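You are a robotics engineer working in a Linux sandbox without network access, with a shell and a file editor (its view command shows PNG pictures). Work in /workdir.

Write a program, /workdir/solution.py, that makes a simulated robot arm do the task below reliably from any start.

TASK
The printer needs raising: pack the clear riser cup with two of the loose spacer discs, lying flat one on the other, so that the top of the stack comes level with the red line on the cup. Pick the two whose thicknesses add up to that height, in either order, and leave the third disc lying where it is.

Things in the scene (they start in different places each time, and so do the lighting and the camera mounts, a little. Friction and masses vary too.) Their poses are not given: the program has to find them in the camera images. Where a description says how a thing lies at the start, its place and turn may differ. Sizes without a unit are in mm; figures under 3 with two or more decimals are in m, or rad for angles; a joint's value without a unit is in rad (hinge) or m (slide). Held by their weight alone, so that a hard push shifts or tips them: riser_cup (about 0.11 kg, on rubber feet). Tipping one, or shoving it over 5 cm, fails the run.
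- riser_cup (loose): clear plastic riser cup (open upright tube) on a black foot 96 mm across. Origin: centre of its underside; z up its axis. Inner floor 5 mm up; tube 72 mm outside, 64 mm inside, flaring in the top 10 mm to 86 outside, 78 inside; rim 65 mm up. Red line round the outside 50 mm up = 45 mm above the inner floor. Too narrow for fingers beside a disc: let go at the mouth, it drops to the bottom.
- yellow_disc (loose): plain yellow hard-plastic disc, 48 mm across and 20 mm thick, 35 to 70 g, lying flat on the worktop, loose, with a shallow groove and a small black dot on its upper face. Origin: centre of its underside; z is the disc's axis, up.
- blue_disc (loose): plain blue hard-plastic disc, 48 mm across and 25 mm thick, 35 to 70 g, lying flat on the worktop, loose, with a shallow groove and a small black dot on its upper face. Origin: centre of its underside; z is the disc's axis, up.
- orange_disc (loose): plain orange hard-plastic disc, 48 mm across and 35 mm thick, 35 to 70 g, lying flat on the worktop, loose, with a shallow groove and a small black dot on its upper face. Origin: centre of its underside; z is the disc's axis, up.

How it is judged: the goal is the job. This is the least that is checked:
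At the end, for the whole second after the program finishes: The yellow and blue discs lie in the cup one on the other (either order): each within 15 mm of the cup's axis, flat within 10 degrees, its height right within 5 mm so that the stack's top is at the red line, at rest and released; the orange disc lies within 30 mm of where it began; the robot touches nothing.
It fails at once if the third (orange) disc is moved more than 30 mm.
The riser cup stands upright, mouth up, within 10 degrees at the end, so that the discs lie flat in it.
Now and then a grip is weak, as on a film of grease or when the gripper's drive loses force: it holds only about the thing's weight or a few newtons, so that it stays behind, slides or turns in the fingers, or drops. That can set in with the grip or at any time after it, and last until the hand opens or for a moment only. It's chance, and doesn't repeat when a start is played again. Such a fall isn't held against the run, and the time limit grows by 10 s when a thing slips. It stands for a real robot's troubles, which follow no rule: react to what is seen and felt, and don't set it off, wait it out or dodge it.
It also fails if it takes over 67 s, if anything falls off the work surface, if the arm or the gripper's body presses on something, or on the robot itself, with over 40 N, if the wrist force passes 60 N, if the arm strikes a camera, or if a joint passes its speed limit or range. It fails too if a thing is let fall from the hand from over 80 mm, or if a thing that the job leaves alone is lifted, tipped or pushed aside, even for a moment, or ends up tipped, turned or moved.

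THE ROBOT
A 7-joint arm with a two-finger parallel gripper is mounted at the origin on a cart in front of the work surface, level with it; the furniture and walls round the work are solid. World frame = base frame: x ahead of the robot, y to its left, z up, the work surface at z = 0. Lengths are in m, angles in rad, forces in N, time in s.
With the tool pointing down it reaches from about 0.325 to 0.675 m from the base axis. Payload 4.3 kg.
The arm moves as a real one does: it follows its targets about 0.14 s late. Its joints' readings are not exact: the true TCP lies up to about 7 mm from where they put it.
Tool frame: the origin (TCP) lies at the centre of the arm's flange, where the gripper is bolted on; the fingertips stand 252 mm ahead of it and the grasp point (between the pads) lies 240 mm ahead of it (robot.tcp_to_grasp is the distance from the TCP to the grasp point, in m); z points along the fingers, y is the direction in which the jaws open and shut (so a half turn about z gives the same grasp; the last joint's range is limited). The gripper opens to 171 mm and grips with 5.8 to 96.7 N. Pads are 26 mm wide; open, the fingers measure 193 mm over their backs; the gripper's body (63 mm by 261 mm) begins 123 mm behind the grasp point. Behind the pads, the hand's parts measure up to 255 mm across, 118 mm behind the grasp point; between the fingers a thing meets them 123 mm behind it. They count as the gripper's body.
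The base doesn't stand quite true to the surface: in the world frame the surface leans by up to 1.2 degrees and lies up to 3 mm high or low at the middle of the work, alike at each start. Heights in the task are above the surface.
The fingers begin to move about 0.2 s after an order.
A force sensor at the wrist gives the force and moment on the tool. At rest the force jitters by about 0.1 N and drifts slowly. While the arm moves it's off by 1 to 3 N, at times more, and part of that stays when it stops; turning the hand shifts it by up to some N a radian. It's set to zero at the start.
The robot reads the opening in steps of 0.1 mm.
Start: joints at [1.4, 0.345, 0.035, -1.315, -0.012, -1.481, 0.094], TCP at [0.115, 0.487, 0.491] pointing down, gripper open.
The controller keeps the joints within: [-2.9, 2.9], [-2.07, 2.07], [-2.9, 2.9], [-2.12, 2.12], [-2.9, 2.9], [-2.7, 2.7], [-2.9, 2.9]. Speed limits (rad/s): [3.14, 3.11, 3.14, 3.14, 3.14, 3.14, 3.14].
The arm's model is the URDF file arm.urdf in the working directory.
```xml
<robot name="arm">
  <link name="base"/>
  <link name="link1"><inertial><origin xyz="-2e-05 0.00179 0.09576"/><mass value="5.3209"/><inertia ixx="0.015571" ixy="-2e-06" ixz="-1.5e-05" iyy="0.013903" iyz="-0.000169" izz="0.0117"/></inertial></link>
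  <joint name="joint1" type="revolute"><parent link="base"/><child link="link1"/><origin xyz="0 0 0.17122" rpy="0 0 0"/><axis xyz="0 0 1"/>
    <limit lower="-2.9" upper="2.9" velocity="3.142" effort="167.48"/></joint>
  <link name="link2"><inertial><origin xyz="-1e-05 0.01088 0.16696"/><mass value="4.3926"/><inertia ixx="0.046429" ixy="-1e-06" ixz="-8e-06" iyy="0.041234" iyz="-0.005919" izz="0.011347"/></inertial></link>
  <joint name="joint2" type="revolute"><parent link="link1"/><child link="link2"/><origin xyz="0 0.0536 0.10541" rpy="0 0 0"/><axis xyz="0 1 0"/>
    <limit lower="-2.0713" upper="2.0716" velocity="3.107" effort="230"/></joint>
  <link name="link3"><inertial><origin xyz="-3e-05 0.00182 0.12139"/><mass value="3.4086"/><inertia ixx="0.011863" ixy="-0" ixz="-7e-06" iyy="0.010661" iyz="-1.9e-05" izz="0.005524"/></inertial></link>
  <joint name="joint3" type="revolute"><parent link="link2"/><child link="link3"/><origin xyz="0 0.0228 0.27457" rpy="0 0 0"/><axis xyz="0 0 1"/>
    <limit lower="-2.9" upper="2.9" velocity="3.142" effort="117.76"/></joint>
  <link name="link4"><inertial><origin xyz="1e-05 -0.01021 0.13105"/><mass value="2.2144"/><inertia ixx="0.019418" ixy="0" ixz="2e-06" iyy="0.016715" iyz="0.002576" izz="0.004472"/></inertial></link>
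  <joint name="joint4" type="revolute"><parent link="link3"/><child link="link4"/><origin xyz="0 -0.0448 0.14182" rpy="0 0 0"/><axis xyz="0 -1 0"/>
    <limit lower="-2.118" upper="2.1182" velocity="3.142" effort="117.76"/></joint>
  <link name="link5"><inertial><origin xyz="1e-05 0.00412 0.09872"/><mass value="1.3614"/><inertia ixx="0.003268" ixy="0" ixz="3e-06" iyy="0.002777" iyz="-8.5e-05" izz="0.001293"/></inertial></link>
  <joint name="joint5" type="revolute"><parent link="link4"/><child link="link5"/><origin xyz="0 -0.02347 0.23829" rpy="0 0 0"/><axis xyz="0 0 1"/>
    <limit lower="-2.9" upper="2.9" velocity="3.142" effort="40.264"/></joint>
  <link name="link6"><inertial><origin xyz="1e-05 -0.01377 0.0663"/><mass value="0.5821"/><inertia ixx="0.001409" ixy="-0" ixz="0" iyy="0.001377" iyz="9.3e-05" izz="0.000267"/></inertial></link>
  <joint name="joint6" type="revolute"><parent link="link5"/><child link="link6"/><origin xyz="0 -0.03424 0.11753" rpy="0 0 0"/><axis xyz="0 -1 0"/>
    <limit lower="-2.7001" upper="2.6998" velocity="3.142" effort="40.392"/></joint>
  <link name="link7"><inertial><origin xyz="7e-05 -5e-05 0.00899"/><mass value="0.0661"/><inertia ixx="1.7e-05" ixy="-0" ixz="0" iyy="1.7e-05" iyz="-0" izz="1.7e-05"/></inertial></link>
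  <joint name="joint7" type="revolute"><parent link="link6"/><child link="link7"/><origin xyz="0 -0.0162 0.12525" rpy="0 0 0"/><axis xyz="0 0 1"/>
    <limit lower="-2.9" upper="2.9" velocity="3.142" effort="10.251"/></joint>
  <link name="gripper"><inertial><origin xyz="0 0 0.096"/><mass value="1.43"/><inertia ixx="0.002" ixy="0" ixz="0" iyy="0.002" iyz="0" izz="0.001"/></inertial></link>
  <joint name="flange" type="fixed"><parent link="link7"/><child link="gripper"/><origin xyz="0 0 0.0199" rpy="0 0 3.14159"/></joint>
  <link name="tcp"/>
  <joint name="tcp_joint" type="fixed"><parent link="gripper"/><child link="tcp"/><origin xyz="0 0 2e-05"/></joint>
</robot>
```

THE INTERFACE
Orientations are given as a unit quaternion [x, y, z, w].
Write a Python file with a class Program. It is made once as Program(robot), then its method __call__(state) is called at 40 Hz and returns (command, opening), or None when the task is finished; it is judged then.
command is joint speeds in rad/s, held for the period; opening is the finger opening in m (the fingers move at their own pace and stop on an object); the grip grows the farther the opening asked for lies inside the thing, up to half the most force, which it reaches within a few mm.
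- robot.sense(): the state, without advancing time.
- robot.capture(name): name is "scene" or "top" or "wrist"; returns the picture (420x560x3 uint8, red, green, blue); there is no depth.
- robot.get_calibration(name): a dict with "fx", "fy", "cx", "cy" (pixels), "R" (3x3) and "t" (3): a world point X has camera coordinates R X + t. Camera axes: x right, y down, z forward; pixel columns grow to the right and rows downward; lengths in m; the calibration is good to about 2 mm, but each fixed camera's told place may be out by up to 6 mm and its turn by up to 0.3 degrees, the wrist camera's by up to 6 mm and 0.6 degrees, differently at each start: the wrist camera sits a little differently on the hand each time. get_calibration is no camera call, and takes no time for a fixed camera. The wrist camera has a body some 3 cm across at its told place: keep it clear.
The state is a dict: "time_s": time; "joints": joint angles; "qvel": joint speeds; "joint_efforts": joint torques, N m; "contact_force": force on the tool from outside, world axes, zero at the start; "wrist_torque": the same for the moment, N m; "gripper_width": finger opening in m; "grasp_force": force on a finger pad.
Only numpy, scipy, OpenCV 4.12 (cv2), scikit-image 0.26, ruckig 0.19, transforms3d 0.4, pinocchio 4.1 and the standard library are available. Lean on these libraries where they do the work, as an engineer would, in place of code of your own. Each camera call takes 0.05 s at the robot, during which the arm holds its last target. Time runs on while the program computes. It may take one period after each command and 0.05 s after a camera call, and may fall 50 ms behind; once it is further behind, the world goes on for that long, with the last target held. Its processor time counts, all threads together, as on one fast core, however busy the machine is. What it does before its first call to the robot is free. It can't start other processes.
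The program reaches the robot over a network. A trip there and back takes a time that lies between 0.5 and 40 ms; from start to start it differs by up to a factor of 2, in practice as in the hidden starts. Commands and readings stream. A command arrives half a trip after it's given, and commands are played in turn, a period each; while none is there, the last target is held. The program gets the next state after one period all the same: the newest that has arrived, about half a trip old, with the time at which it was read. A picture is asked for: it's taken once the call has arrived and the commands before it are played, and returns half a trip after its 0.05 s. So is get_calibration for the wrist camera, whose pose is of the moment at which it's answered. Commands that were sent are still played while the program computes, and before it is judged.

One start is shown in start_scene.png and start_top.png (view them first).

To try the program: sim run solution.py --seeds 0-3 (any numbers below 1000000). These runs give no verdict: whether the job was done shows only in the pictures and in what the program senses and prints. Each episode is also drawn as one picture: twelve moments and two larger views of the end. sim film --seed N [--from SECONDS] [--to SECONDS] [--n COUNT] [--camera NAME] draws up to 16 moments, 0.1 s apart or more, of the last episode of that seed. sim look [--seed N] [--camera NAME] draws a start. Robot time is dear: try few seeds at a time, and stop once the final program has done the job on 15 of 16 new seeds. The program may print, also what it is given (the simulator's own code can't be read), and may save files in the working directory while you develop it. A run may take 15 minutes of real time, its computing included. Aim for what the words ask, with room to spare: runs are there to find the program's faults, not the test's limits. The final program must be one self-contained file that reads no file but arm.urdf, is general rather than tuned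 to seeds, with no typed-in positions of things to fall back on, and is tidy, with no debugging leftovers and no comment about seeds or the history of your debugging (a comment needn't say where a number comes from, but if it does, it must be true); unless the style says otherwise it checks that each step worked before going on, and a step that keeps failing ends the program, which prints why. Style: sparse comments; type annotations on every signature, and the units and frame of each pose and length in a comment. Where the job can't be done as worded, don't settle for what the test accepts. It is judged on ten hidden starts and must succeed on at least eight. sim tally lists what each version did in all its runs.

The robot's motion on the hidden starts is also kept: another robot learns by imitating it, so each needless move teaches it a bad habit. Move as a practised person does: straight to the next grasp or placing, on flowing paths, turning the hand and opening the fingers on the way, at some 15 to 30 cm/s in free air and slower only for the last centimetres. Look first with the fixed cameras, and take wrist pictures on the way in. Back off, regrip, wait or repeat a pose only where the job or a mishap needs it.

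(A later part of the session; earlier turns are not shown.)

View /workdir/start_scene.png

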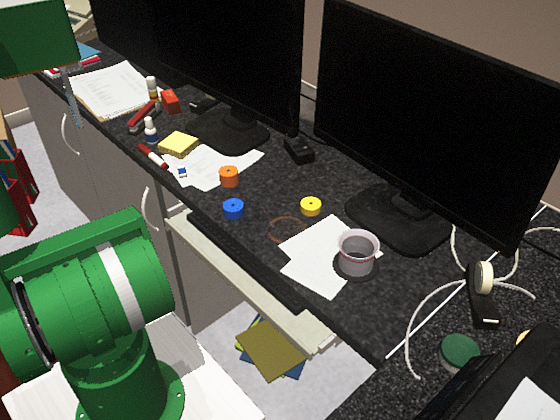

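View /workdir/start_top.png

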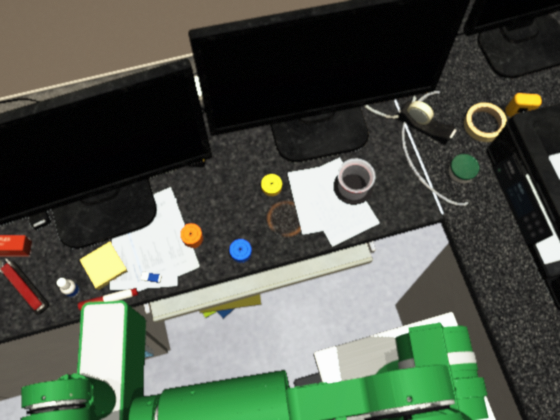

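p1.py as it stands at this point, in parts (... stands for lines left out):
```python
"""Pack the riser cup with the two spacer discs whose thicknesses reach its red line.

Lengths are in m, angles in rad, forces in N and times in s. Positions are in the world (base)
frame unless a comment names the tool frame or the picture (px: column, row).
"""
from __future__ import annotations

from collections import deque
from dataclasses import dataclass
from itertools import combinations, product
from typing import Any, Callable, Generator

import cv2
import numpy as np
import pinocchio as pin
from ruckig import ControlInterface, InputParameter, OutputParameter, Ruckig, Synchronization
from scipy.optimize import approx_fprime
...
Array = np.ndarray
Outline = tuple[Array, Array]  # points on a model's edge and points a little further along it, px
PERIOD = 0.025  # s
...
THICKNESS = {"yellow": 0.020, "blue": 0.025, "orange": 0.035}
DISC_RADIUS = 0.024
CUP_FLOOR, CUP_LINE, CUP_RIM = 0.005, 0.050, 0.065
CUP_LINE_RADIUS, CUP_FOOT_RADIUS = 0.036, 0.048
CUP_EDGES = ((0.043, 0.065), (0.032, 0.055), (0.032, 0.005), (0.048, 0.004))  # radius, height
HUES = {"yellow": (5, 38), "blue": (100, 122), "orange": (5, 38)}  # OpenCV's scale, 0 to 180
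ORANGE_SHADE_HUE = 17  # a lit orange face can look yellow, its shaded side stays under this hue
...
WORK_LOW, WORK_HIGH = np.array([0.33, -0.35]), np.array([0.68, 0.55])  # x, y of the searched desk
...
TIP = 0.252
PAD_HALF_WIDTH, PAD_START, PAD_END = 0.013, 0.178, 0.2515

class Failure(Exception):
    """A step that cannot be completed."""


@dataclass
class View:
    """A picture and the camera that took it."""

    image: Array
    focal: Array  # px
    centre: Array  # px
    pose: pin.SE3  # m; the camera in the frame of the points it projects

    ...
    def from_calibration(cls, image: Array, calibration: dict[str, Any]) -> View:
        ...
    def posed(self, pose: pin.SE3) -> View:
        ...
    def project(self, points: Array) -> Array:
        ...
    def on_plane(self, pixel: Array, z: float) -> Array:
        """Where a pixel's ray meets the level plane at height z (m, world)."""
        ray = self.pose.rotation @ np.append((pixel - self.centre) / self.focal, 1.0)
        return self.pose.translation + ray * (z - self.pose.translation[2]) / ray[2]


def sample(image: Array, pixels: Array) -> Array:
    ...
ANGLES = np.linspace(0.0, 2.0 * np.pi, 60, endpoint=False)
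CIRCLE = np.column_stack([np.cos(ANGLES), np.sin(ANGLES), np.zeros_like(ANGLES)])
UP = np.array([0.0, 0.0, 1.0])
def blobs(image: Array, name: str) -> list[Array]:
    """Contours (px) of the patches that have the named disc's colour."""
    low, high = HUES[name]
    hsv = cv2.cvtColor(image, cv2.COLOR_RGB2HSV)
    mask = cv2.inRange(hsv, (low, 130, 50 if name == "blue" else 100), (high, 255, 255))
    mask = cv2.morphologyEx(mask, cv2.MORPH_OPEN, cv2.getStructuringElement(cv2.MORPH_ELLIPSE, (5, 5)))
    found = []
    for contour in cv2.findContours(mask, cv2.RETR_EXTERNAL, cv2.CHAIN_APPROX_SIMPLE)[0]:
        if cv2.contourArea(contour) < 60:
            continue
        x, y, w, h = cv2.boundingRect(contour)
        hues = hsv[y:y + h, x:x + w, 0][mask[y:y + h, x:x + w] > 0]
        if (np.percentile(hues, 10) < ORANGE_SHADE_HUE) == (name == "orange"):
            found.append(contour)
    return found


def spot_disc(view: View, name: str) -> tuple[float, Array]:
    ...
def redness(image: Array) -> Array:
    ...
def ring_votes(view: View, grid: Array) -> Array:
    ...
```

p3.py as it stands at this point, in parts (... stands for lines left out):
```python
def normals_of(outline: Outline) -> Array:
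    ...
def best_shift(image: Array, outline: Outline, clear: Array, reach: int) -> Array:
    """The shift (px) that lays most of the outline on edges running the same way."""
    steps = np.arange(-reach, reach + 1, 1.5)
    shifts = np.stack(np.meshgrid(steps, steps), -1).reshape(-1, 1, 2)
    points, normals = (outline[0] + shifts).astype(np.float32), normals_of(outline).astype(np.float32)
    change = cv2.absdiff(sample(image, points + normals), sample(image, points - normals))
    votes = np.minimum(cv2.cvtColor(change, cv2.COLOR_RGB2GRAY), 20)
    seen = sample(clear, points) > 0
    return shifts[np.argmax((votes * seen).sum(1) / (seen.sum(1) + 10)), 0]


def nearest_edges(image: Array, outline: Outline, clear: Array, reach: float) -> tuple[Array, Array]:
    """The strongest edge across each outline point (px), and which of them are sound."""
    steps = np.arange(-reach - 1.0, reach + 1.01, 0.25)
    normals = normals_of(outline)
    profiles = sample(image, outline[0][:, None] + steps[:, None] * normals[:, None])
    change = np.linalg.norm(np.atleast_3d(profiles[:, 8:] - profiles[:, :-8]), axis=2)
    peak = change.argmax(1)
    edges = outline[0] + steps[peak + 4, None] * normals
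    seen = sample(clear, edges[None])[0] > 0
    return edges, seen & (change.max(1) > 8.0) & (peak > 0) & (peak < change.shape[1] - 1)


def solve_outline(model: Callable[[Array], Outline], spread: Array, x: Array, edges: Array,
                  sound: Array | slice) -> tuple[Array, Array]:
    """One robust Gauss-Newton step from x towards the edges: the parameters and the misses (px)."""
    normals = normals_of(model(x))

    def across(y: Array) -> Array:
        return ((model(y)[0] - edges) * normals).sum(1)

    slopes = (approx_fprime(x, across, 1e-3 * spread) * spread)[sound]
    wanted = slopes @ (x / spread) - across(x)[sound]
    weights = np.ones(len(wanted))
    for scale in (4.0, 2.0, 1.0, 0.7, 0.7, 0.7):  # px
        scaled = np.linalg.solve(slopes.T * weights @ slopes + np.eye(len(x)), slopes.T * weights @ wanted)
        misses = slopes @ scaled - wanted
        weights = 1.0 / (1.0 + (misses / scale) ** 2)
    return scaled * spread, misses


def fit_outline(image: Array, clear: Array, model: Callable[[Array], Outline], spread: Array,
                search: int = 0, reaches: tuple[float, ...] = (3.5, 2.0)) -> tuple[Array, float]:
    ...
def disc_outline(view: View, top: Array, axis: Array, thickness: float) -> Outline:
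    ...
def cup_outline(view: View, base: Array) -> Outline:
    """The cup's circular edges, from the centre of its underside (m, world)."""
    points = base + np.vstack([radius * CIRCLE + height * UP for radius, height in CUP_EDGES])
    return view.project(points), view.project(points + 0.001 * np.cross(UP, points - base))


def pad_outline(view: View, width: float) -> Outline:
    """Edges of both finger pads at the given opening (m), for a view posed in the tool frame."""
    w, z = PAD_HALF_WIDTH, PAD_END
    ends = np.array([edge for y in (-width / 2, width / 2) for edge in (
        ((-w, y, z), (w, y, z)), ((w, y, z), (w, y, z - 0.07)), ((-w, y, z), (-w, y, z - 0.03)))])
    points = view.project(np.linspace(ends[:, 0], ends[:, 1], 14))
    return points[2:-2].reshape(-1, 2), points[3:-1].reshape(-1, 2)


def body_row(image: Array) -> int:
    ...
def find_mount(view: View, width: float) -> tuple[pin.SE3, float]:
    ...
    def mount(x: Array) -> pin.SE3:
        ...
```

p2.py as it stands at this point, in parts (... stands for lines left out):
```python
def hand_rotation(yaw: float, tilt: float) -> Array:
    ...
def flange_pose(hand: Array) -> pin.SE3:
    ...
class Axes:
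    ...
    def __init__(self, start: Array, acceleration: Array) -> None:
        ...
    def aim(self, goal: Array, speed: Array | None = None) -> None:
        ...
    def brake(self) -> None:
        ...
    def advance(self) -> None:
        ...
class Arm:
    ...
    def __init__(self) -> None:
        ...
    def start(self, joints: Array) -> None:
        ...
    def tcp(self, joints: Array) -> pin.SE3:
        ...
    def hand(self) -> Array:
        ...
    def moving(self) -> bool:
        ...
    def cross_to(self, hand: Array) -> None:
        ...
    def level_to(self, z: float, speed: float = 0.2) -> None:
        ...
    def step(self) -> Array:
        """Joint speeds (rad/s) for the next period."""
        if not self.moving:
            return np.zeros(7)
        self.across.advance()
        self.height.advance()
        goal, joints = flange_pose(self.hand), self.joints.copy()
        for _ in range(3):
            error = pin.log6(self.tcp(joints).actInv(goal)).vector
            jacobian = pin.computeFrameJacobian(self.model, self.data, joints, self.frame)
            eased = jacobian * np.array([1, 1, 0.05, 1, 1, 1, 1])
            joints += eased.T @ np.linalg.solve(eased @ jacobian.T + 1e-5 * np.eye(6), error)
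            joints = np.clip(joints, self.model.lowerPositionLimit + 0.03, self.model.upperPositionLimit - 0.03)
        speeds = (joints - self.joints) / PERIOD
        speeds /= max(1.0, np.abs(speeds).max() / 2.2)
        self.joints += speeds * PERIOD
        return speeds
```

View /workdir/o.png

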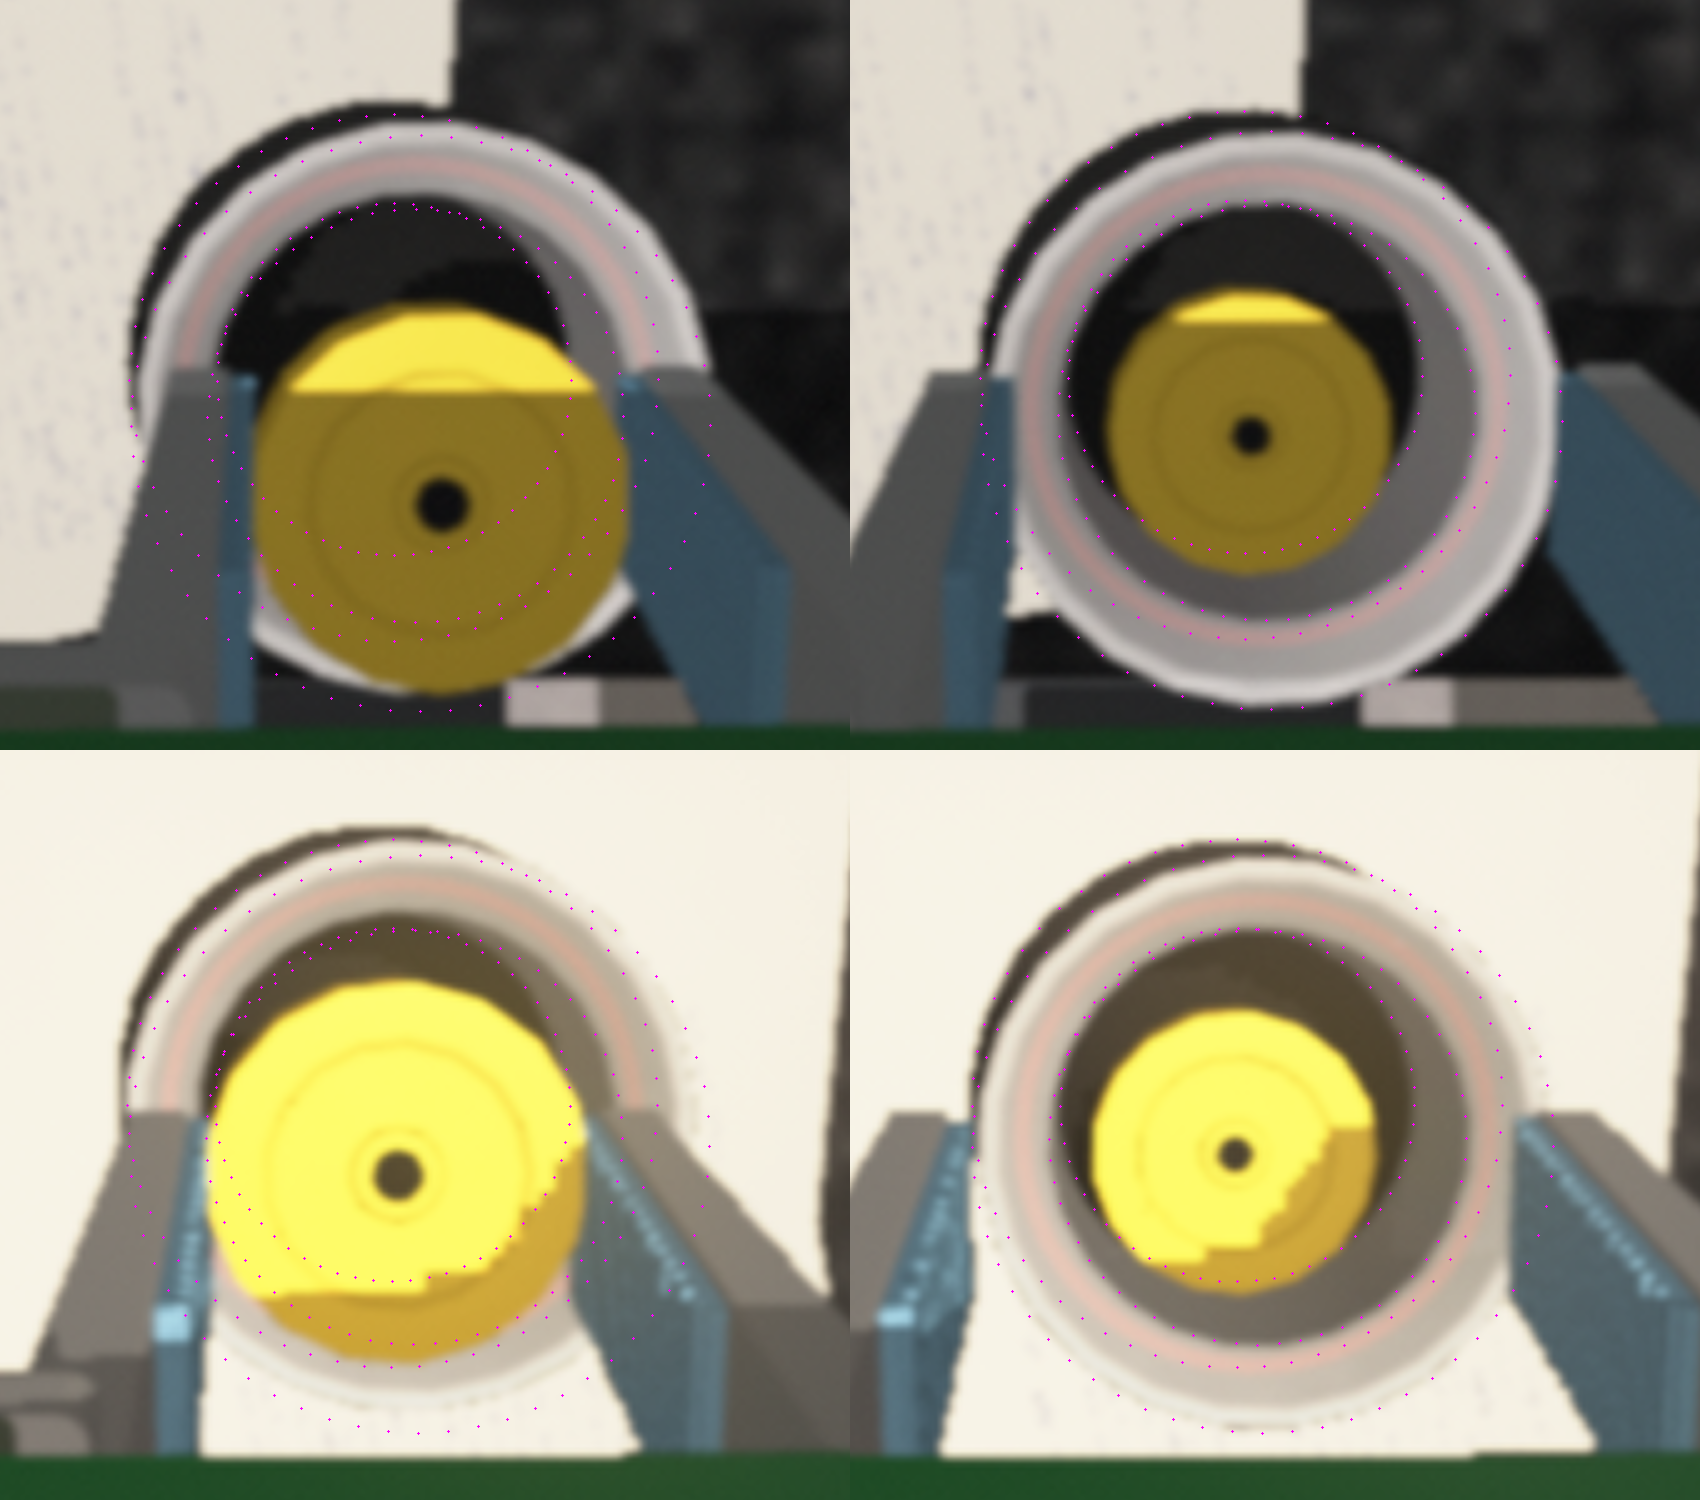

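```bash
cd /workdir; cat > solution.py <<'E'
"""Pack the riser cup with the two spacer discs whose thicknesses reach its red line.

Lengths are in m, angles in rad, forces in N and times in s. Positions are in the world (base)
frame unless a comment names the tool frame or the picture (px: column, row).
A hand pose is [x, y, z, yaw, tilt]: the point between the fingertips (m, world), the heading of
the tool's x axis, and the swing of the fingers from straight down towards that heading (rad).
"""
from collections import deque
from itertools import combinations, product
from typing import Any, Callable, Generator, NamedTuple

import cv2
import numpy as np
import pinocchio as pin
from ruckig import ControlInterface, InputParameter, OutputParameter, Ruckig, Synchronization
from scipy.optimize import approx_fprime
from scipy.spatial.transform import Rotation

cv2.setNumThreads(1)

Array = np.ndarray
Outline = tuple[Array, Array]  # px: points on a model's edges, and points a little further along
Steps = Generator[None, None, Any]  # yields once per control period

PERIOD, CAPTURE_TIME = 0.025, 0.05  # s
ATTEMPTS = 4

# The things: m, heights above their undersides.
THICKNESS = {"yellow": 0.020, "blue": 0.025, "orange": 0.035}
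DISC_RADIUS, DISC_RADIUS_SEEN = 0.024, 0.0238
CUP_FLOOR, CUP_LINE, CUP_RIM = 0.005, 0.050, 0.065
CUP_LINE_RADIUS, CUP_FOOT_RADIUS = 0.036, 0.048
CUP_EDGES = ((0.043, 0.065), (0.032, 0.055), (0.032, 0.005), (0.048, 0.004))  # radius, height
HUES = {"yellow": (5, 38), "blue": (100, 122), "orange": (5, 38)}  # OpenCV's scale, 0 to 180
ORANGE_SHADE_HUE = 17  # a lit orange face can look yellow, but its side stays under this hue

# The fixed furniture: m, world frame.
DESK_LOW, DESK_HIGH = np.array([0.33, -0.35]), np.array([0.68, 0.53])  # x, y of the part searched
DESK_Z, DESK_RISE_PER_Y = 0.0048, 0.014  # where the joint readings put the surface, found by touch
MONITOR_Y, MONITOR_X = (-0.30, 0.22, 0.24, 0.73), (0.620, 0.655, 0.600, 0.573)  # the screens' fronts
CLUTTER = ((0.590, 0.470, 0.055), (0.650, 0.045, 0.055), (0.645, -0.020, 0.055),
           (0.645, -0.080, 0.055), (0.415, 0.465, 0.028))  # x, y, radius: monitor stands, eraser

# The hand: m, tool frame.
TIP, PAD_END, PAD_HALF_WIDTH, FINGER_THICKNESS = 0.252, 0.248, 0.013, 0.011
WRIST_CENTRE = np.array([[0.0, 0.0, -0.145]])
HAND_HULL = np.array([*product((-0.032, 0.032), np.linspace(-0.131, 0.131, 7), (0.0, 0.122)),  # body
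                      *product((0.088,), (-0.04, 0.0), (0.0, 0.04)),  # camera
                      *product((-0.055, 0.055), (-0.07, 0.07), (-0.145, -0.02))])  # wrist links

# The arm: m, world frame.
SHOULDER = np.array([0.0, 0.0, 0.277])
REACH = (0.405, 0.740)  # shoulder to wrist centre

# The moves: m.
OPEN, SHUT = 0.070, 0.036  # openings asked for
HOLDING = (0.044, 0.051)  # openings with a disc between the pads
TRAVEL_HEIGHT = 0.100  # fingertips over the desk
DESK_GAP, RIM_GAP = 0.0045, 0.005  # lowest finger corner over the desk, and over the cup's rim
MONITOR_GAP = 0.018
FIRM_GRIP, BUMP = 20.0, 8.0  # N

UP = np.array([0.0, 0.0, 1.0])
ANGLES = np.linspace(0.0, 2.0 * np.pi, 60, endpoint=False)
CIRCLE = np.column_stack([np.cos(ANGLES), np.sin(ANGLES), np.zeros_like(ANGLES)])


class Failure(Exception):
    """The job cannot go on."""


class Mishap(Exception):
    """A step went wrong and may be tried again."""


class View(NamedTuple):
    """A picture and the camera that took it."""

    image: Array
    focal: Array  # px
    centre: Array  # px
    pose: pin.SE3  # m: the camera in the frame of the points it projects

    def posed(self, pose: pin.SE3) -> "View":
        return self._replace(pose=pose)

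    def project(self, points: Array) -> Array:
        local = (points - self.pose.translation) @ self.pose.rotation
        return local[..., :2] / local[..., 2:] * self.focal + self.centre

    def on_plane(self, pixel: Array, z: float) -> Array:
        """Where a pixel's ray meets the level plane at height z (m, world)."""
        ray = self.pose.rotation @ np.append((pixel - self.centre) / self.focal, 1.0)
        return self.pose.translation + ray * (z - self.pose.translation[2]) / ray[2]


def on_desk(point: Array) -> Array:
    """The point of the desk under the given one (m, world)."""
    return np.array([point[0], point[1], DESK_Z + DESK_RISE_PER_Y * point[1]])


def sample(image: Array, pixels: Array) -> Array:
    return cv2.remap(image, pixels.astype(np.float32), None, cv2.INTER_LINEAR,
                     borderMode=cv2.BORDER_REPLICATE)


# Finding things anywhere on the desk, by colour.

def blobs(image: Array, name: str) -> list[Array]:
    """Contours (px) of the patches that have the named disc's colour."""
    low, high = HUES[name]
    hsv = cv2.cvtColor(image, cv2.COLOR_RGB2HSV)
    mask = cv2.inRange(hsv, (low, 130, 50 if name == "blue" else 100), (high, 255, 255))
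    mask = cv2.morphologyEx(mask, cv2.MORPH_OPEN, cv2.getStructuringElement(cv2.MORPH_ELLIPSE, (5, 5)))
    found = []
    for contour in cv2.findContours(mask, cv2.RETR_EXTERNAL, cv2.CHAIN_APPROX_SIMPLE)[0]:
        if cv2.contourArea(contour) < 60:
            continue
        x, y, w, h = cv2.boundingRect(contour)
        hues = hsv[y:y + h, x:x + w, 0][mask[y:y + h, x:x + w] > 0]
        if (np.percentile(hues, 10) < ORANGE_SHADE_HUE) == (name == "orange"):
            found.append(contour)
    return found


def spot_disc(views: list[View], name: str) -> Array | None:
    """The centre of the underside (m, world) of the named disc, if it is seen lying flat."""
    half = THICKNESS[name] / 2
    shape = np.vstack([DISC_RADIUS * CIRCLE + half * UP, DISC_RADIUS * CIRCLE - half * UP])
    overlaps, centres = [], []
    for view in views:
        for contour in blobs(view.image, name):
            m = cv2.moments(contour)
            centre = view.on_plane(np.array([m["m10"], m["m01"]]) / m["m00"], half)
            if np.any(centre[:2] < DESK_LOW) or np.any(centre[:2] > DESK_HIGH):
                continue
            model = cv2.convexHull(view.project(centre + shape).astype(np.float32))
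            hull = cv2.convexHull(contour).astype(np.float32)
            shared, _ = cv2.intersectConvexConvex(model, hull)
            overlap = min(shared, m["m00"]) / (cv2.contourArea(model) + cv2.contourArea(hull) - shared)
            if overlap > 0.6:
                overlaps.append(overlap)
                centres.append(centre)
    if not centres:
        return None
    best = centres[np.argmax(overlaps)]
    return on_desk(np.mean([c for c in centres if np.linalg.norm(c - best) < DISC_RADIUS], axis=0))


def spot_cup(views: list[View]) -> Array | None:
    """The centre of the cup's underside (m, world), from its thin red line."""
    cell = 0.002  # m
    xs, ys = (np.arange(low, high, cell) for low, high in zip(DESK_LOW, DESK_HIGH))
    grid = np.stack(np.meshgrid(xs, ys, [CUP_LINE]), -1)[:, :, 0]
    ring = cv2.circle(np.zeros((41, 41), np.float32), (20, 20), round(CUP_LINE_RADIUS / cell), 1.0)
    votes = []
    for view in views:
        plan = sample(view.image, view.project(grid)).astype(np.float32)
        red = plan[..., 0] - plan[..., 1]
        ridge = cv2.GaussianBlur(red, (0, 0), 0.8) - cv2.GaussianBlur(red, (0, 0), 2.5)
        pale = np.clip((plan[..., 2] - 50) / 40, 0, 1)
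        votes.append(cv2.filter2D(np.clip(ridge / 3, -1, 1) * pale, -1, ring / ring.sum()))
    agreed = np.mean([cv2.dilate(v, np.ones((7, 7))) for v in votes], axis=0)
    if agreed.max() < 0.55:
        return None
    cells = grid.reshape(-1, 3)
    near = np.abs(cells - cells[agreed.argmax()]).max(1) < 4 * cell
    return on_desk(np.mean([cells[near][v.ravel()[near].argmax()] for v in votes], axis=0))


# Measuring things in wrist pictures, by their edges.

def normals_of(outline: Outline) -> Array:
    step = (outline[1] - outline[0])[:, ::-1] * (1, -1)
    return step / (np.linalg.norm(step, axis=1, keepdims=True) + 1e-12)


def best_shift(image: Array, outline: Outline, clear: Array, reach: int) -> Array:
    """The shift (px) that lays most of the outline on edges running the same way."""
    steps = np.arange(-reach, reach + 1, 1.5)
    shifts = np.stack(np.meshgrid(steps, steps), -1).reshape(-1, 1, 2)
    points, normals = (outline[0] + shifts).astype(np.float32), normals_of(outline).astype(np.float32)
    change = cv2.absdiff(sample(image, points + normals), sample(image, points - normals))
    votes = np.minimum(cv2.transform(change, np.full((1, 3), 1 / 3)), 20)
    seen = sample(clear, points) > 0
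    return shifts[np.argmax((votes * seen).sum(1) / (seen.sum(1) + len(normals) / 4)), 0]


def nearest_edges(image: Array, outline: Outline, clear: Array, reach: float) -> tuple[Array, Array]:
    """The strongest edge across each outline point (px), and which of them are sound."""
    steps = np.arange(-reach - 1.0, reach + 1.01, 0.25)
    normals = normals_of(outline)
    profiles = sample(image, outline[0][:, None] + steps[:, None] * normals[:, None])
    change = np.linalg.norm(np.atleast_3d(profiles[:, 8:] - profiles[:, :-8]), axis=2)
    peak = change.argmax(1)
    edges = outline[0] + steps[peak + 4, None] * normals
    seen = sample(clear, edges[None])[0] > 0
    return edges, seen & (change.max(1) > 8.0) & (peak > 0) & (peak < change.shape[1] - 1)


def solve_outline(model: Callable[[Array], Outline], spread: Array, x: Array, edges: Array,
                  sound: Array | slice) -> tuple[Array, Array]:
    """One robust Gauss-Newton step from x towards the edges: the parameters and the misses (px)."""
    normals = normals_of(model(x))

    def across(y: Array) -> Array:
        return ((model(y)[0] - edges) * normals).sum(1)

    slopes = (approx_fprime(x, across, 1e-3 * spread) * spread)[sound]
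    wanted = slopes @ (x / spread) - across(x)[sound]
    weights = np.ones(len(wanted))
    for scale in (4.0, 2.0, 1.0, 0.7, 0.7, 0.7):  # px
        weighted = slopes.T * weights
        scaled = np.linalg.solve(weighted @ slopes + np.eye(len(x)), weighted @ wanted)
        misses = slopes @ scaled - wanted
        weights = 1.0 / (1.0 + (misses / scale) ** 2)
    return scaled * spread, misses


def fit_outline(image: Array, clear: Array, model: Callable[[Array], Outline], spread: Array,
                search: int, reaches: tuple[float, ...] = (3.5, 2.0)) -> tuple[Array, float]:
    """Fit a model's parameters (expected at 0 +- spread) to the edges in the picture's clear part,
    up to `search` px away. Also returns the share of the outline in view that lies on an edge."""
    x = np.zeros(len(spread))
    outline = model(x)
    if search:
        shifted = outline[0] + best_shift(image, outline, clear, search)
        x, _ = solve_outline(model, spread, x, shifted, slice(None))
    image = image.astype(np.float32)
    for reach in reaches:
        outline = model(x)
        x, misses = solve_outline(model, spread, x, *nearest_edges(image, outline, clear, reach))
    in_view = np.count_nonzero(sample(clear, outline[0][None]))
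    return x, np.sum(np.abs(misses) < 1.0) / max(in_view, len(outline[0]) / 3)


def disc_outline(view: View, base: Array, thickness: float) -> Outline:
    """Silhouette of a level disc, from the centre of its underside (m, world)."""
    side_hidden = CIRCLE @ (view.pose.translation - base) < DISC_RADIUS
    points = base + DISC_RADIUS_SEEN * CIRCLE + thickness * np.outer(side_hidden, UP)
    return view.project(points), view.project(points + 0.001 * np.cross(UP, CIRCLE))


def cup_outline(view: View, base: Array) -> Outline:
    """The cup's circular edges, from the centre of its underside (m, world)."""
    points = base + np.vstack([radius * CIRCLE + height * UP for radius, height in CUP_EDGES])
    return view.project(points), view.project(points + 0.02 * np.cross(UP, points - base))


def pad_outline(view: View, width: float) -> Outline:
    """Edges of both finger pads at the given opening (m), for a view posed in the tool frame."""
    w, z = PAD_HALF_WIDTH, PAD_END
    ends = np.array([edge for y in (-width / 2, width / 2) for edge in (
        ((-w, y, z), (w, y, z)), ((w, y, z), (w, y, z - 0.07)), ((-w, y, z), (-w, y, z - 0.03)))])
    points = view.project(np.linspace(ends[:, 0], ends[:, 1], 14))
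    return points[2:-2].reshape(-1, 2), points[3:-1].reshape(-1, 2)


def measure_disc(view: View, clear: Array, name: str, guess: Array) -> Array | None:
    """The centre of the underside (m, world) of the named disc, if it is level and near the guess."""
    shift, share = fit_outline(view.image, clear, lambda x: disc_outline(view, guess + x, THICKNESS[name]),
                               np.array([0.01, 0.01, 0.015]), 20)
    return guess + shift if share > 0.62 else None


def measure_cup(view: View, clear: Array, guess: Array) -> Array | None:
    """The centre of the cup's underside (m, world), if it is near the guess."""
    shift, share = fit_outline(view.image, clear, lambda x: cup_outline(view, guess + x),
                               np.array([0.01, 0.01, 0.001]), 16)
    return on_desk(guess + shift) if share > 0.4 else None


def hide(clear: Array, pixels: Array) -> None:
    """Strike the pixels' convex hull, and a margin round it, from the mask."""
    hull = cv2.convexHull(pixels.round().astype(np.int32))
    cv2.fillConvexPoly(clear, hull, 0)
    cv2.polylines(clear, [hull], True, 0, 5)


class WristCamera:
    """The wrist camera's true place on the hand, and the parts of its picture that the hand hides."""

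    def __init__(self, told: View, width: float) -> None:
        """Calibrate on the blue finger pads, from a view posed in the tool frame; width in m."""
        rows = np.median(told.image[:, ::8], axis=1)
        green_body = (rows[:, 1] > 1.25 * rows[:, 0]) & (rows[:, 1] > 1.15 * rows[:, 2])
        self.above_body = np.ones(told.image.shape[:2], np.uint8)
        self.above_body[np.flatnonzero(~green_body).max() - 3:] = 0
        red, _, blue = cv2.split(cv2.GaussianBlur(told.image.astype(np.float32), (0, 0), 0.7))
        blueness = 400 * np.clip((blue - red) / (blue + red + 10), -0.03, 0.25)

        def moved(x: Array) -> View:
            return told.posed(pin.SE3(pin.exp3(x[3:]) @ told.pose.rotation, told.pose.translation + x[:3]))

        error, share = fit_outline(blueness, self.above_body, lambda x: pad_outline(moved(x), width),
                                   np.repeat([0.003, 0.005], 3), 0, (14.0, 8.0, 4.0, 2.5))
        if share < 0.6:
            print("The finger pads are not seen clearly: using the wrist camera's told place.")
            error = np.zeros(6)
        self.view = moved(error)  # posed in the tool frame

    def clear(self, width: float) -> Array:
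        """Mask of the pixels that neither the body nor the fingers hide at this opening (m)."""
        mask = self.above_body.copy()
        finger = np.array(list(product((-PAD_HALF_WIDTH, PAD_HALF_WIDTH),
                                       (width / 2, width / 2 + FINGER_THICKNESS), (0.12, TIP))))
        for side in (-1, 1):
            hide(mask, self.view.project(finger * (1, side, 1)))
        return mask


# Choosing how to hold the hand.

def hand_rotation(hands: Array) -> Array:
    """Tool axes in the world frame, for one hand pose or a stack of them."""
    angles = np.stack([np.full_like(hands[..., 4], np.pi), -hands[..., 4], hands[..., 3]], -1)
    return Rotation.from_euler("xyz", angles).as_matrix()


def hand_points(hands: Array, points: Array) -> Array:
    """Tool-frame points (m) in the world, for each of a stack of hand poses."""
    return hands[:, None, :3] + (points - TIP * UP) @ hand_rotation(hands).transpose(0, 2, 1)


def has_room(hands: Array) -> Array:
    """Which of a stack of hand poses are in reach and clear of the monitors."""
    hull = hand_points(hands, HAND_HULL)
    gap = (np.interp(hull[..., 1], MONITOR_Y, MONITOR_X) - hull[..., 0]).min(1)
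    reach = np.linalg.norm(hand_points(hands, WRIST_CENTRE)[:, 0] - SHOULDER, axis=1)
    return (gap > MONITOR_GAP) & (reach > REACH[0]) & (reach < REACH[1])


def finger_gap(hands: Array, obstacles: Array) -> Array:
    """Least gap (m) between the open fingers and upright cylinders (x, y, radius: m, world)."""
    back = OPEN / 2 + FINGER_THICKNESS
    backs = np.array(list(product((-PAD_HALF_WIDTH, 0.0, PAD_HALF_WIDTH), (-back, back), (TIP - 0.04, TIP))))
    offsets = hand_points(hands, backs)[:, :, None, :2] - obstacles[:, :2]
    return (np.linalg.norm(offsets, axis=-1) - obstacles[:, 2]).min((1, 2))


def hand_over(point: Array, gap: float, yaw: float, tilt: float) -> Array:
    """The hand pose with its lowest finger corner `gap` over a point (m, world), and the middle of
    the gripping part of the pads straight above that point."""
    ahead = 0.007 * np.tan(tilt)
    offset = (ahead * np.cos(yaw), ahead * np.sin(yaw), gap + PAD_HALF_WIDTH * abs(np.sin(tilt)))
    return np.append(point + offset, (yaw, tilt))


def plan_transfer(start: Array, disc: Array, cup: Array, obstacles: Array) -> tuple[Array, Array]:
    """Hand poses to grasp a disc and to let it go over the cup (m, world), with the least turning.
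    They share one tilt, which keeps the disc level."""
    turns = np.radians(list(product(range(-110, 111, 10), range(-12, 37, 4))))
    grasps = np.array([hand_over(disc, DESK_GAP, *turn) for turn in turns])
    drops = grasps + np.append(cup - disc + (CUP_RIM + RIM_GAP - DESK_GAP) * UP, (0.0, 0.0))
    gaps = finger_gap(grasps, obstacles)
    usable = has_room(grasps) & (gaps > 0.002)
    grasps, gaps, drops = grasps[usable], gaps[usable], drops[has_room(drops)]
    grasp_cost = np.abs(grasps[:, 3]) + 3.0 * np.abs(grasps[:, 4]) + 150.0 * np.maximum(0.018 - gaps, 0.0)
    drop_cost = np.abs(drops[:, 3]) + 0.5 * drops[:, 3]  # turned right, the camera sees the cup sooner
    cost = grasp_cost[:, None] + drop_cost + np.abs(grasps[:, 3:4] - drops[:, 3])
    pairs = np.argwhere(grasps[:, 4:] == drops[:, 4])
    for i, j in pairs[np.argsort(cost[tuple(pairs.T)])]:
        corners = np.array([start, grasps[i], drops[j]])
        corners[1:, 2] = TRAVEL_HEIGHT
        if has_room(np.linspace(corners[:2], corners[1:], 12)[1:].reshape(-1, 5)).all():
            return grasps[i], drops[j]
    raise Failure("there is no room for the hand round the disc")


# Moving.

class Axes:
    """Coordinates that glide together, jerk-limited, to a goal that may change on the way."""

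    def __init__(self, start: Array, acceleration: Array) -> None:
        self.generator = Ruckig(len(start), PERIOD)
        self.input, self.output = InputParameter(len(start)), OutputParameter(len(start))
        self.input.current_position = list(start)
        self.input.max_acceleration = list(acceleration)
        self.input.max_jerk = list(6.0 * acceleration)
        self.position = start
        self.time_left = 0.0

    def aim(self, goal: Array, speed: Array) -> None:
        self.input.control_interface = ControlInterface.Position
        self.input.synchronization = Synchronization.No if self.time_left > 0.0 else Synchronization.Phase
        self.input.target_position = list(goal)
        self.input.max_velocity = list(speed)
        self.time_left = np.inf

    def brake(self) -> None:
        self.input.control_interface = ControlInterface.Velocity

    def advance(self) -> None:
        if self.time_left > 0.0:
            self.generator.update(self.input, self.output)
            self.output.pass_to_input(self.input)
            self.position = np.array(self.output.new_position)
            self.time_left = max(0.0, self.output.trajectory.duration - self.output.time)


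class Arm:
    """Turns goals for the hand pose into joint speeds. The height moves apart from the rest, so
    that lifting, crossing and lowering overlap in one curve."""

    def __init__(self, model: pin.Model, joints: Array) -> None:
        self.model, self.data, self.frame = model, model.createData(), model.getFrameId("tcp")
        self.joints = np.array(joints)  # rad: the targets sent so far
        tcp = self.tcp(joints)
        x, y, z = tcp.act(TIP * UP)
        _, pitch, yaw = pin.rpy.matrixToRpy(tcp.rotation)
        self.across = Axes(np.array([x, y, yaw, -pitch]), np.array([0.7, 0.7, 3.0, 1.5]))
        self.height = Axes(np.array([z]), np.array([0.6]))

    def tcp(self, joints: Array) -> pin.SE3:
        """The tool frame in the world (m)."""
        pin.framesForwardKinematics(self.model, self.data, np.asarray(joints))
        return self.data.oMf[self.frame].copy()

    @property
    def hand(self) -> Array:
        """The hand pose last sent."""
        return np.insert(self.across.position, 2, self.height.position)

    @property
    def moving(self) -> bool:
        return self.across.time_left > 0.0 or self.height.time_left > 0.0

    def cross_to(self, hand: Array) -> None:
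        way = np.abs(hand[:2] - self.hand[:2])
        share = np.maximum(way / (np.linalg.norm(way) + 1e-9), 0.3)
        self.across.aim(np.delete(hand, 2), np.append(0.28 * share, (1.2, 0.5)))  # m/s, rad/s

    def level_to(self, z: float, speed: float = 0.2) -> None:
        """Send the fingertips to height z (m, world) at up to `speed` (m/s)."""
        self.height.aim(np.array([z]), np.array([speed]))

    def step(self) -> Array:
        """Joint speeds (rad/s) for the next period."""
        self.across.advance()
        self.height.advance()
        rotation = hand_rotation(self.hand)
        goal, joints = pin.SE3(rotation, self.hand[:3] - TIP * rotation[:, 2]), self.joints.copy()
        for _ in range(3):
            error = pin.log6(self.tcp(joints).actInv(goal)).vector
            jacobian = pin.computeFrameJacobian(self.model, self.data, joints, self.frame)
            eased = jacobian * (1, 1, 0.05, 1, 1, 1, 1)  # sparing joint 3 keeps the elbow up
            joints += eased.T @ np.linalg.solve(eased @ jacobian.T + 1e-5 * np.eye(6), error)
            joints = np.clip(joints, self.model.lowerPositionLimit + 0.03, self.model.upperPositionLimit - 0.03)
        speeds = (joints - self.joints) / PERIOD
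        speeds /= max(1.0, np.abs(speeds / self.model.velocityLimit).max() / 0.7)
        self.joints += speeds * PERIOD
        return speeds


class Program:
    def __init__(self, robot: Any) -> None:
        model = pin.buildModelFromUrdf("arm.urdf")
        self.robot = robot
        self.state = robot.sense()
        self.history = deque([self.state], maxlen=8)
        self.arm = Arm(model, self.state["joints"])
        self.opening = self.state["gripper_width"]  # m
        self.wrist: WristCamera | None = None
        self.discs: dict[str, Array] = {}  # m, world: underside centres of the discs on the desk
        self.cup: Array | None = None  # m, world: centre of its underside
        self.held: Array | None = None  # m, tool frame: underside centre of the disc in the hand
        self.steps = self.run()

    def __call__(self, state: dict[str, Any]) -> tuple[Array, float] | None:
        self.state = state
        self.history.append(state)
        try:
            next(self.steps)
        except StopIteration:
            return None
        return self.arm.step(), self.opening

    # Senses.

    @property
    def tcp(self) -> pin.SE3:
        return self.arm.tcp(self.state["joints"])

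    @property
    def tip(self) -> Array:
        """Where the joint readings put the point between the fingertips (m, world)."""
        return self.tcp.act(TIP * UP)

    def capture(self, name: str) -> View:
        """A picture posed in the world, from a camera that is standing still."""
        c = self.robot.get_calibration(name)
        pose = pin.SE3(np.array(c["R"], float), np.array(c["t"], float)).inverse()
        return View(self.robot.capture(name), np.array([c["fx"], c["fy"]]), np.array([c["cx"], c["cy"]]), pose)

    def glance(self) -> tuple[View, Array]:
        """A wrist picture taken on the move, posed in the world, and the mask of its clear part."""
        image = self.robot.capture("wrist")
        after = self.robot.sense()
        states = [*self.history, after]
        times, joints = [s["time_s"] for s in states], np.array([s["joints"] for s in states])
        tcp = self.arm.tcp(np.array([np.interp(after["time_s"] - CAPTURE_TIME, times, q) for q in joints.T]))
        view = self.wrist.view._replace(image=image, pose=tcp * self.wrist.view.pose)
        return view, self.wrist.clear(self.state["gripper_width"])

    # Moves.

    def until(self, done: Callable[[], bool], timeout: float = 8.0) -> Steps:
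        """Let the arm run on, watching the grip. Returns whether `done` came true in time (s)."""
        deadline = self.state["time_s"] + timeout
        while not done():
            if self.state["time_s"] > deadline:
                return False
            yield
            if self.held is not None and self.state["gripper_width"] < HOLDING[0]:
                self.held = None
                raise Mishap("it slipped from the fingers")
        return True

    def pause(self, seconds: float) -> Steps:
        yield from self.until(lambda: False, seconds)

    def arrived(self, within: float = 0.003) -> bool:
        return not self.arm.moving and np.linalg.norm(self.tip - self.arm.hand[:3]) < within  # m

    def rise(self) -> None:
        self.arm.level_to(on_desk(self.arm.hand)[2] + TRAVEL_HEIGHT)

    def swing_to(self, hand: Array, lead: float) -> Steps:
        """Rise and cross towards a hand pose; returns `lead` seconds before the crossing ends."""
        travel = on_desk(hand)[2] + TRAVEL_HEIGHT
        self.arm.level_to(travel, 0.1 if self.arm.hand[2] > travel else 0.22)
        yield from self.until(lambda: self.arm.hand[2] > travel - 0.06)
        self.arm.cross_to(hand)
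        yield from self.until(lambda: self.arm.across.time_left <= lead)

    def settle_at(self, hand: Array, within: float) -> Steps:
        """Finish the move to a hand pose (within: m), giving way if the hand meets something."""
        self.arm.cross_to(hand)
        self.arm.level_to(hand[2], 0.12)
        limit = np.median([s["contact_force"][2] for s in self.history]) + BUMP
        yield from self.until(lambda: self.arrived(within) or self.state["contact_force"][2] > limit, 2.5)
        if self.state["contact_force"][2] > limit:
            if self.tip[2] > hand[2] + 0.006:
                raise Mishap("the hand met something on the way down")
            self.arm.level_to(self.tip[2] + 0.003)
            yield from self.until(lambda: self.arrived() and self.state["contact_force"][2] < limit, 1.5)
        if not self.arrived(0.008):
            raise Mishap("the hand did not reach its goal")

    def let_go(self) -> Steps:
        self.held, self.opening = None, OPEN
        if not (yield from self.until(lambda: self.state["gripper_width"] > HOLDING[1], 2.0)):
            raise Failure("the fingers do not open")

    # The job.

    def survey(self) -> None:
        views = [self.capture("top")]
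        wrist = self.capture("wrist")
        self.wrist = WristCamera(wrist.posed(self.tcp.actInv(wrist.pose)), self.state["gripper_width"])
        views.append(self.capture("scene"))
        self.discs = {name: spot_disc(views, name) for name in THICKNESS}
        self.cup = spot_cup(views)
        missing = [name for name, place in {**self.discs, "cup": self.cup}.items() if place is None]
        if missing:
            raise Failure(f"not seen on the desk: {', '.join(missing)}")

    def pick(self, name: str, grasp: Array) -> Steps:
        self.opening = OPEN
        yield from self.swing_to(grasp, 0.35)
        self.arm.level_to(grasp[2] + 0.04, 0.12)
        yield from self.until(lambda: self.arm.across.time_left <= 0.1)
        for _ in range(3):
            disc = measure_disc(*self.glance(), name, self.discs[name])
            if disc is not None:
                break
            yield from self.pause(0.3)
        else:
            raise Mishap("it is not seen lying flat under the hand")
        # Its height from its apparent size is rough, so that counts only if it lies on something.
        if disc[2] < on_desk(disc)[2] + 0.008:
            disc = on_desk(disc)
        self.discs[name] = disc
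        yield from self.settle_at(hand_over(disc, DESK_GAP, *grasp[3:]), 0.008)
        yield from self.grip()
        self.held = self.tcp.actInv(disc) * (1, 0, 1)

    def grip(self) -> Steps:
        for _ in range(2):
            self.opening = SHUT
            firm = yield from self.until(lambda: self.state["grasp_force"] > FIRM_GRIP, 0.8)
            if not HOLDING[0] < self.state["gripper_width"] < HOLDING[1]:
                raise Mishap("the fingers did not close on it")
            if firm:
                return
            print("The grip is weak: opening to grip again.")
            yield from self.let_go()
        raise Mishap("the grip stays weak")

    def aim_at_cup(self, name: str, drop: Array) -> Steps:
        """The drop pose, shifted so that the held disc is on the cup's axis as both are now seen."""
        for _ in range(3):
            view, clear = self.glance()
            tcp = view.pose * self.wrist.view.pose.inverse()
            disc, cup = measure_disc(view, clear, name, tcp.act(self.held)), None
            if disc is not None:
                hide(clear, disc_outline(view, disc, THICKNESS[name])[0])
                cup = measure_cup(view, clear, self.cup)
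            if cup is not None:
                self.held, self.cup = tcp.actInv(disc), cup
                miss = cup - hand_points(drop[None], self.held[None])[0, 0]
                return drop + np.append(miss[:2], np.zeros(3))
            yield from self.pause(0.25)
        raise Mishap("it has turned in the fingers" if disc is None else "the cup is not seen under it")

    def place(self, name: str, drop: Array) -> Steps:
        yield from self.swing_to(drop, 0.2)
        drop = yield from self.aim_at_cup(name, drop)
        for _ in range(3):
            yield from self.settle_at(drop, 0.003)
            drop = yield from self.aim_at_cup(name, self.arm.hand)
            if np.linalg.norm(drop[:2] - self.arm.hand[:2]) < 0.003:
                break
        else:
            raise Mishap("it will not line up with the cup")
        yield from self.let_go()
        self.rise()
        yield from self.until(lambda: self.arm.height.time_left <= 0.2)

    def lies_in_cup(self, name: str, level: float) -> bool:
        """Whether the disc is seen flat in the cup, its underside `level` m above the cup's."""
        wanted = self.cup + level * UP
        disc = measure_disc(*self.glance(), name, wanted)
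        return disc is not None and np.abs(disc - wanted).max() < 0.013

    def put_back(self, name: str, grasp: Array) -> Steps:
        """Return a badly held disc to where it lay, high enough for it to hang at any angle."""
        hand = hand_over(self.discs[name], DISC_RADIUS, *grasp[3:])
        yield from self.swing_to(hand, 0.3)
        yield from self.settle_at(hand, 0.005)

    def recover(self, name: str, level: float) -> Steps:
        """Open the hand and find the disc again once it is at rest. Returns whether it is packed."""
        self.arm.across.brake()
        self.rise()
        yield from self.let_go()
        yield from self.until(self.arrived)
        last = None
        for look in range(8):
            if look == 4:
                self.arm.level_to(2.5 * TRAVEL_HEIGHT)  # for a wider view, and out of the cameras' way
                yield from self.until(self.arrived)
            if self.lies_in_cup(name, level):
                return True
            views = [self.capture("top"), self.capture("scene")]
            cup = spot_cup(views)
            if cup is not None and np.linalg.norm(cup - self.cup) > 0.01:
                self.cup = cup
            for other in self.discs:
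                seen = spot_disc(views, other)
                self.discs[other] = self.discs[other] if seen is None else seen
            disc = spot_disc(views, name)
            if disc is None:
                disc = spot_disc([self.glance()[0]], name)
            if disc is not None and np.linalg.norm(self.obstacles(name)[:, :2] - disc[:2], axis=1).min() < 0.03:
                disc = None
            if disc is not None and last is not None and np.linalg.norm(disc - last) < 0.003:
                self.discs[name] = disc
                return False
            last = disc
            yield
        raise Failure(f"the {name} disc is not seen lying flat, on the desk or in the cup")

    def obstacles(self, name: str) -> Array:
        """What the fingers must miss beside the named disc: rows of x, y, radius (m, world)."""
        others = [(*place[:2], DISC_RADIUS) for other, place in self.discs.items() if other != name]
        return np.array([*others, (*self.cup[:2], CUP_FOOT_RADIUS), *CLUTTER])

    def pack(self, name: str, level: float) -> Steps:
        """Bring the disc to lie in the cup, its underside `level` m above the cup's."""
        for _ in range(ATTEMPTS):
            grasp, drop = plan_transfer(self.arm.hand, self.discs[name], self.cup, self.obstacles(name))
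            try:
                yield from self.pick(name, grasp)
                yield from self.place(name, drop)
                if not self.lies_in_cup(name, level):
                    raise Mishap("it is not yet seen flat in the cup")
                return
            except Mishap as mishap:
                print(f"The {name} disc: {mishap}.")
            try:
                if self.held is not None:
                    yield from self.put_back(name, grasp)
            except Mishap as mishap:
                print(f"Putting the {name} disc back: {mishap}.")
            if self.state["grasp_force"] > 1.0:
                yield from self.let_go()
            if (yield from self.recover(name, level)):
                return
        raise Failure(f"the {name} disc is still not packed after {ATTEMPTS} attempts")

    def run(self) -> Steps:
        try:
            self.survey()
            pair = min(combinations(THICKNESS, 2),
                       key=lambda names: abs(CUP_FLOOR + sum(THICKNESS[n] for n in names) - CUP_LINE))
            level = CUP_FLOOR
            for name in sorted(pair, key=lambda n: -np.linalg.norm(self.discs[n] - self.cup)):
                yield from self.pack(name, level)
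                del self.discs[name]
                level += THICKNESS[name]
            print(f"Done: the {pair[0]} and {pair[1]} discs lie flat in the cup, up to the red line.")
        except Failure as failure:
            print(f"Stopped: {failure}.")
            self.arm.across.brake()
        yield from self.until(self.arrived, 2.0)
E
cat > devtail.py <<'E'


import pickle, time as _t
np.set_printoptions(precision=1, suppress=True, linewidth=170)
_fit=fit_outline; _P=Program; _cur=[]
def fit_outline(image,clear,model,spread,search,*a):
    x,s=_fit(image,clear,model,spread,search,*a); p=_cur[0]
    kind={0:'pad',20:'disc',16:'cup'}.get(search,'?')
    p.notes.append(f"{p.state['time_s']:.1f} {kind} {(x[:3]*1e3)} {s:.2f}")
    if search: p.fits.append((p.state['time_s'],kind,image,clear.copy(),model(x)[0],x,s))
    return x,s
_plan=plan_transfer
def plan_transfer(*a):
    g,d=_plan(*a); _cur[0].notes.append(f"\nplan {g[:2]*1e3} {np.degrees(g[3:])} -> {d[:2]*1e3} {np.degrees(d[3]):.0f}\n"); return g,d
class Program(_P):
    def __init__(s,robot):
        _cur[:]=[s]; s.notes=[]; s.fits=[]; s.log=[]; s.views=[]; super().__init__(robot)
    def capture(s,n):
        v=super().capture(n); s.views.append((n,v.image,v.focal,v.centre,v.pose.homogeneous)); return v
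    def glance(s):
        v,c=super().glance(); s.views.append(('g',v.image,v.focal,v.centre,v.pose.homogeneous)); return v,c
    def __call__(s,st):
        r=super().__call__(st); s.log.append((st,s.arm.hand,s.opening,s.tip))
        if r is None:
            k=hash(s.robot.get_calibration('top')['t'][0])%100000
            print('key',k,' | '.join(s.notes)); pickle.dump((s.log,s.fits,s.views),open(f'/workdir/data/run_{k}.pkl','wb'))
        return r
E
cat solution.py devtail.py > dev.py; sim run dev.py --seeds 2-5
```

```text
seed 2: ran (14.92 s)
  peaks (forces smoothed over 0.04 s; joint_speed as a share of its limit): {'wrist_N': 2.31, 'joint_speed': 0.25}
  printed:
    Done: the yellow and blue discs lie flat in the cup, up to the red line.
    key 45696 0.0 pad [ 3.4  1.6 -2.8] 1.00 | 
    plan [568.  278.2] [10. 20.] -> [498.5 -91. ] 0
     | 2.4 disc [-0.6 -3.8  0.8] 1.00 | 5.8 disc [-1.4 -0.7 -1.8] 0.88 | 5.8 cup [ 3.  -6.5 -0.7] 0.54 | 6.5 disc [0.2 0.5 0.9] 0.90 | 6.5 cup [-0.1  1.3 -0.4] 0.60 | 7.3 disc [ 0.8 10.6  1.5] 0.97 | 
    plan [539.2 162.2] [0. 0.] -> [498.9 -96.2] 0
     | 8.8 disc [-0.3 -2.9 -3.3] 0.80 | 11.9 disc [-0.4 -0.5 -3.1] 1.00 | 11.9 cup [ 0.4  4.4 -0.2] 0.71 | 12.6 disc [0.  0.2 0.1] 0.95 | 12.6 cup [-0.4  0.2 -1.1] 0.69 | 13.4 disc [ 1.2  7.1 -1.3] 0.93
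seed 3: ran (14.52 s)
  peaks (forces smoothed over 0.04 s; joint_speed as a share of its limit): {'wrist_N': 2.33, 'joint_speed': 0.21}
  printed:
    Done: the yellow and blue discs lie flat in the cup, up to the red line.
    key 5472 0.0 pad [-0.1  2.4  1. ] 0.87 | 
    plan [409.9 354.3] [0. 0.] -> [431. -55.] 0
     | 1.8 disc [ 0.8  4.5 -4.2] 0.98 | 5.4 disc [ 0.8 -0.3 -1.8] 0.95 | 5.4 cup [ 3.1  0.8 -0.6] 0.76 | 6.1 disc [0.1 0.1 0. ] 0.98 | 6.1 cup [-0.2 -0.6 -0.5] 0.74 | 6.8 disc [-3.1 11.1 -0.7] 0.83 | 
    plan [450.6 209.5] [0. 0.] -> [433.9 -54.8] 0
     | 8.3 disc [1.8 3.9 0.5] 1.00 | 11.5 disc [-0.5 -0.3 -6.7] 0.93 | 11.5 cup [-1.9  5.9 -0.7] 0.68 | 12.2 disc [-0.  -0.  -0.6] 0.88 | 12.2 cup [-0.1 -0.4 -0.5] 0.74 | 13.0 disc [ 2.4 -8.1  6. ] 0.72
seed 4: ran (13.92 s)
  peaks (forces smoothed over 0.04 s; joint_speed as a share of its limit): {'wrist_N': 2.44, 'joint_speed': 0.22}
  printed:
    Done: the yellow and blue discs lie flat in the cup, up to the red line.
    key 29408 0.0 pad [-1.4  2.  -5.9] 0.98 | 
    plan [500.3 323.7] [0. 4.] -> [425.5 -96. ] 0
     | 2.1 disc [ 5.9 -1.  -2.6] 0.98 | 5.8 disc [-1.5 -2.   4.5] 0.74 | 5.8 cup [10.7 -3.2 -0.3] 0.69 | 6.5 disc [-0.3  0.4 -2.5] 0.76 | 6.5 cup [-0.2 -0.4 -0.1] 0.71 | 7.3 disc [-2.1 10.5 -8.3] 0.80 | 
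    plan [530.5  14. ] [0. 0.] -> [435.5 -99.6] 0
     | 8.2 disc [  8.8  -1.7 -10.7] 1.00 | 10.9 disc [ 0.2 -0.1 -1.8] 0.87 | 10.9 cup [-0.3  3.7  0. ] 0.47 | 11.6 disc [-0.2 -0.  -0.8] 0.93 | 11.6 cup [-0.3 -0.7 -0.1] 0.70 | 12.4 disc [ 1.4  1.9 -0.8] 0.85
seed 5: ran (15.48 s)
  peaks (forces smoothed over 0.04 s; joint_speed as a share of its limit): {'wrist_N': 2.27, 'joint_speed': 0.2}
  printed:
    Done: the yellow and blue discs lie flat in the cup, up to the red line.
    key 39392 0.0 pad [-4.   1.2 -3.7] 0.96 | 
    plan [494.5 319.2] [0. 4.] -> [ 479.5 -132. ] 0
     | 2.1 disc [ 1.4  0.9 -1.5] 0.98 | 5.9 disc [-0.2 -0.2 -1.6] 0.72 | 5.9 cup [ 5.7 -2.6 -0.2] 0.62 | 6.6 disc [-1.9 -1.2 -4.7] 0.50 | 6.9 disc [-2.1 -1.1 -5. ] 0.59 | 7.1 disc [-2.1 -1.1 -5.2] 0.63 | 7.1 cup [-0.3 -0.5 -0. ] 0.55 | 7.9 disc [-1.8  7.8 -0.8] 0.82 | 
    plan [465.9  83.4] [0. 0.] -> [ 484.4 -135.1] 0
     | 9.2 disc [ 2.6 -0.9 -8.6] 0.97 | 12.2 disc [ 0.4 -0.4 -2.5] 0.96 | 12.2 cup [-0.5  3.7  0.1] 0.64 | 12.9 disc [-2.6 -1.8  8.4] 0.74 | 12.9 cup [-7.9 -7.3  0. ] 0.35 | 13.2 disc [-2.3 -1.6 10.2] 0.77 | 13.2 cup [-0.4 -0.6 -0.5] 0.64 | 13.9 disc [ 0.   7.8 -3.8] 0.70
seed 2 drawn, picture: /workdir/pics/film_18_2.png
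seed 3 drawn, picture: /workdir/pics/film_18_3.png
seed 4 drawn, picture: /workdir/pics/film_18_4.png
seed 5 drawn, picture: /workdir/pics/film_18_5.png
4 run
```

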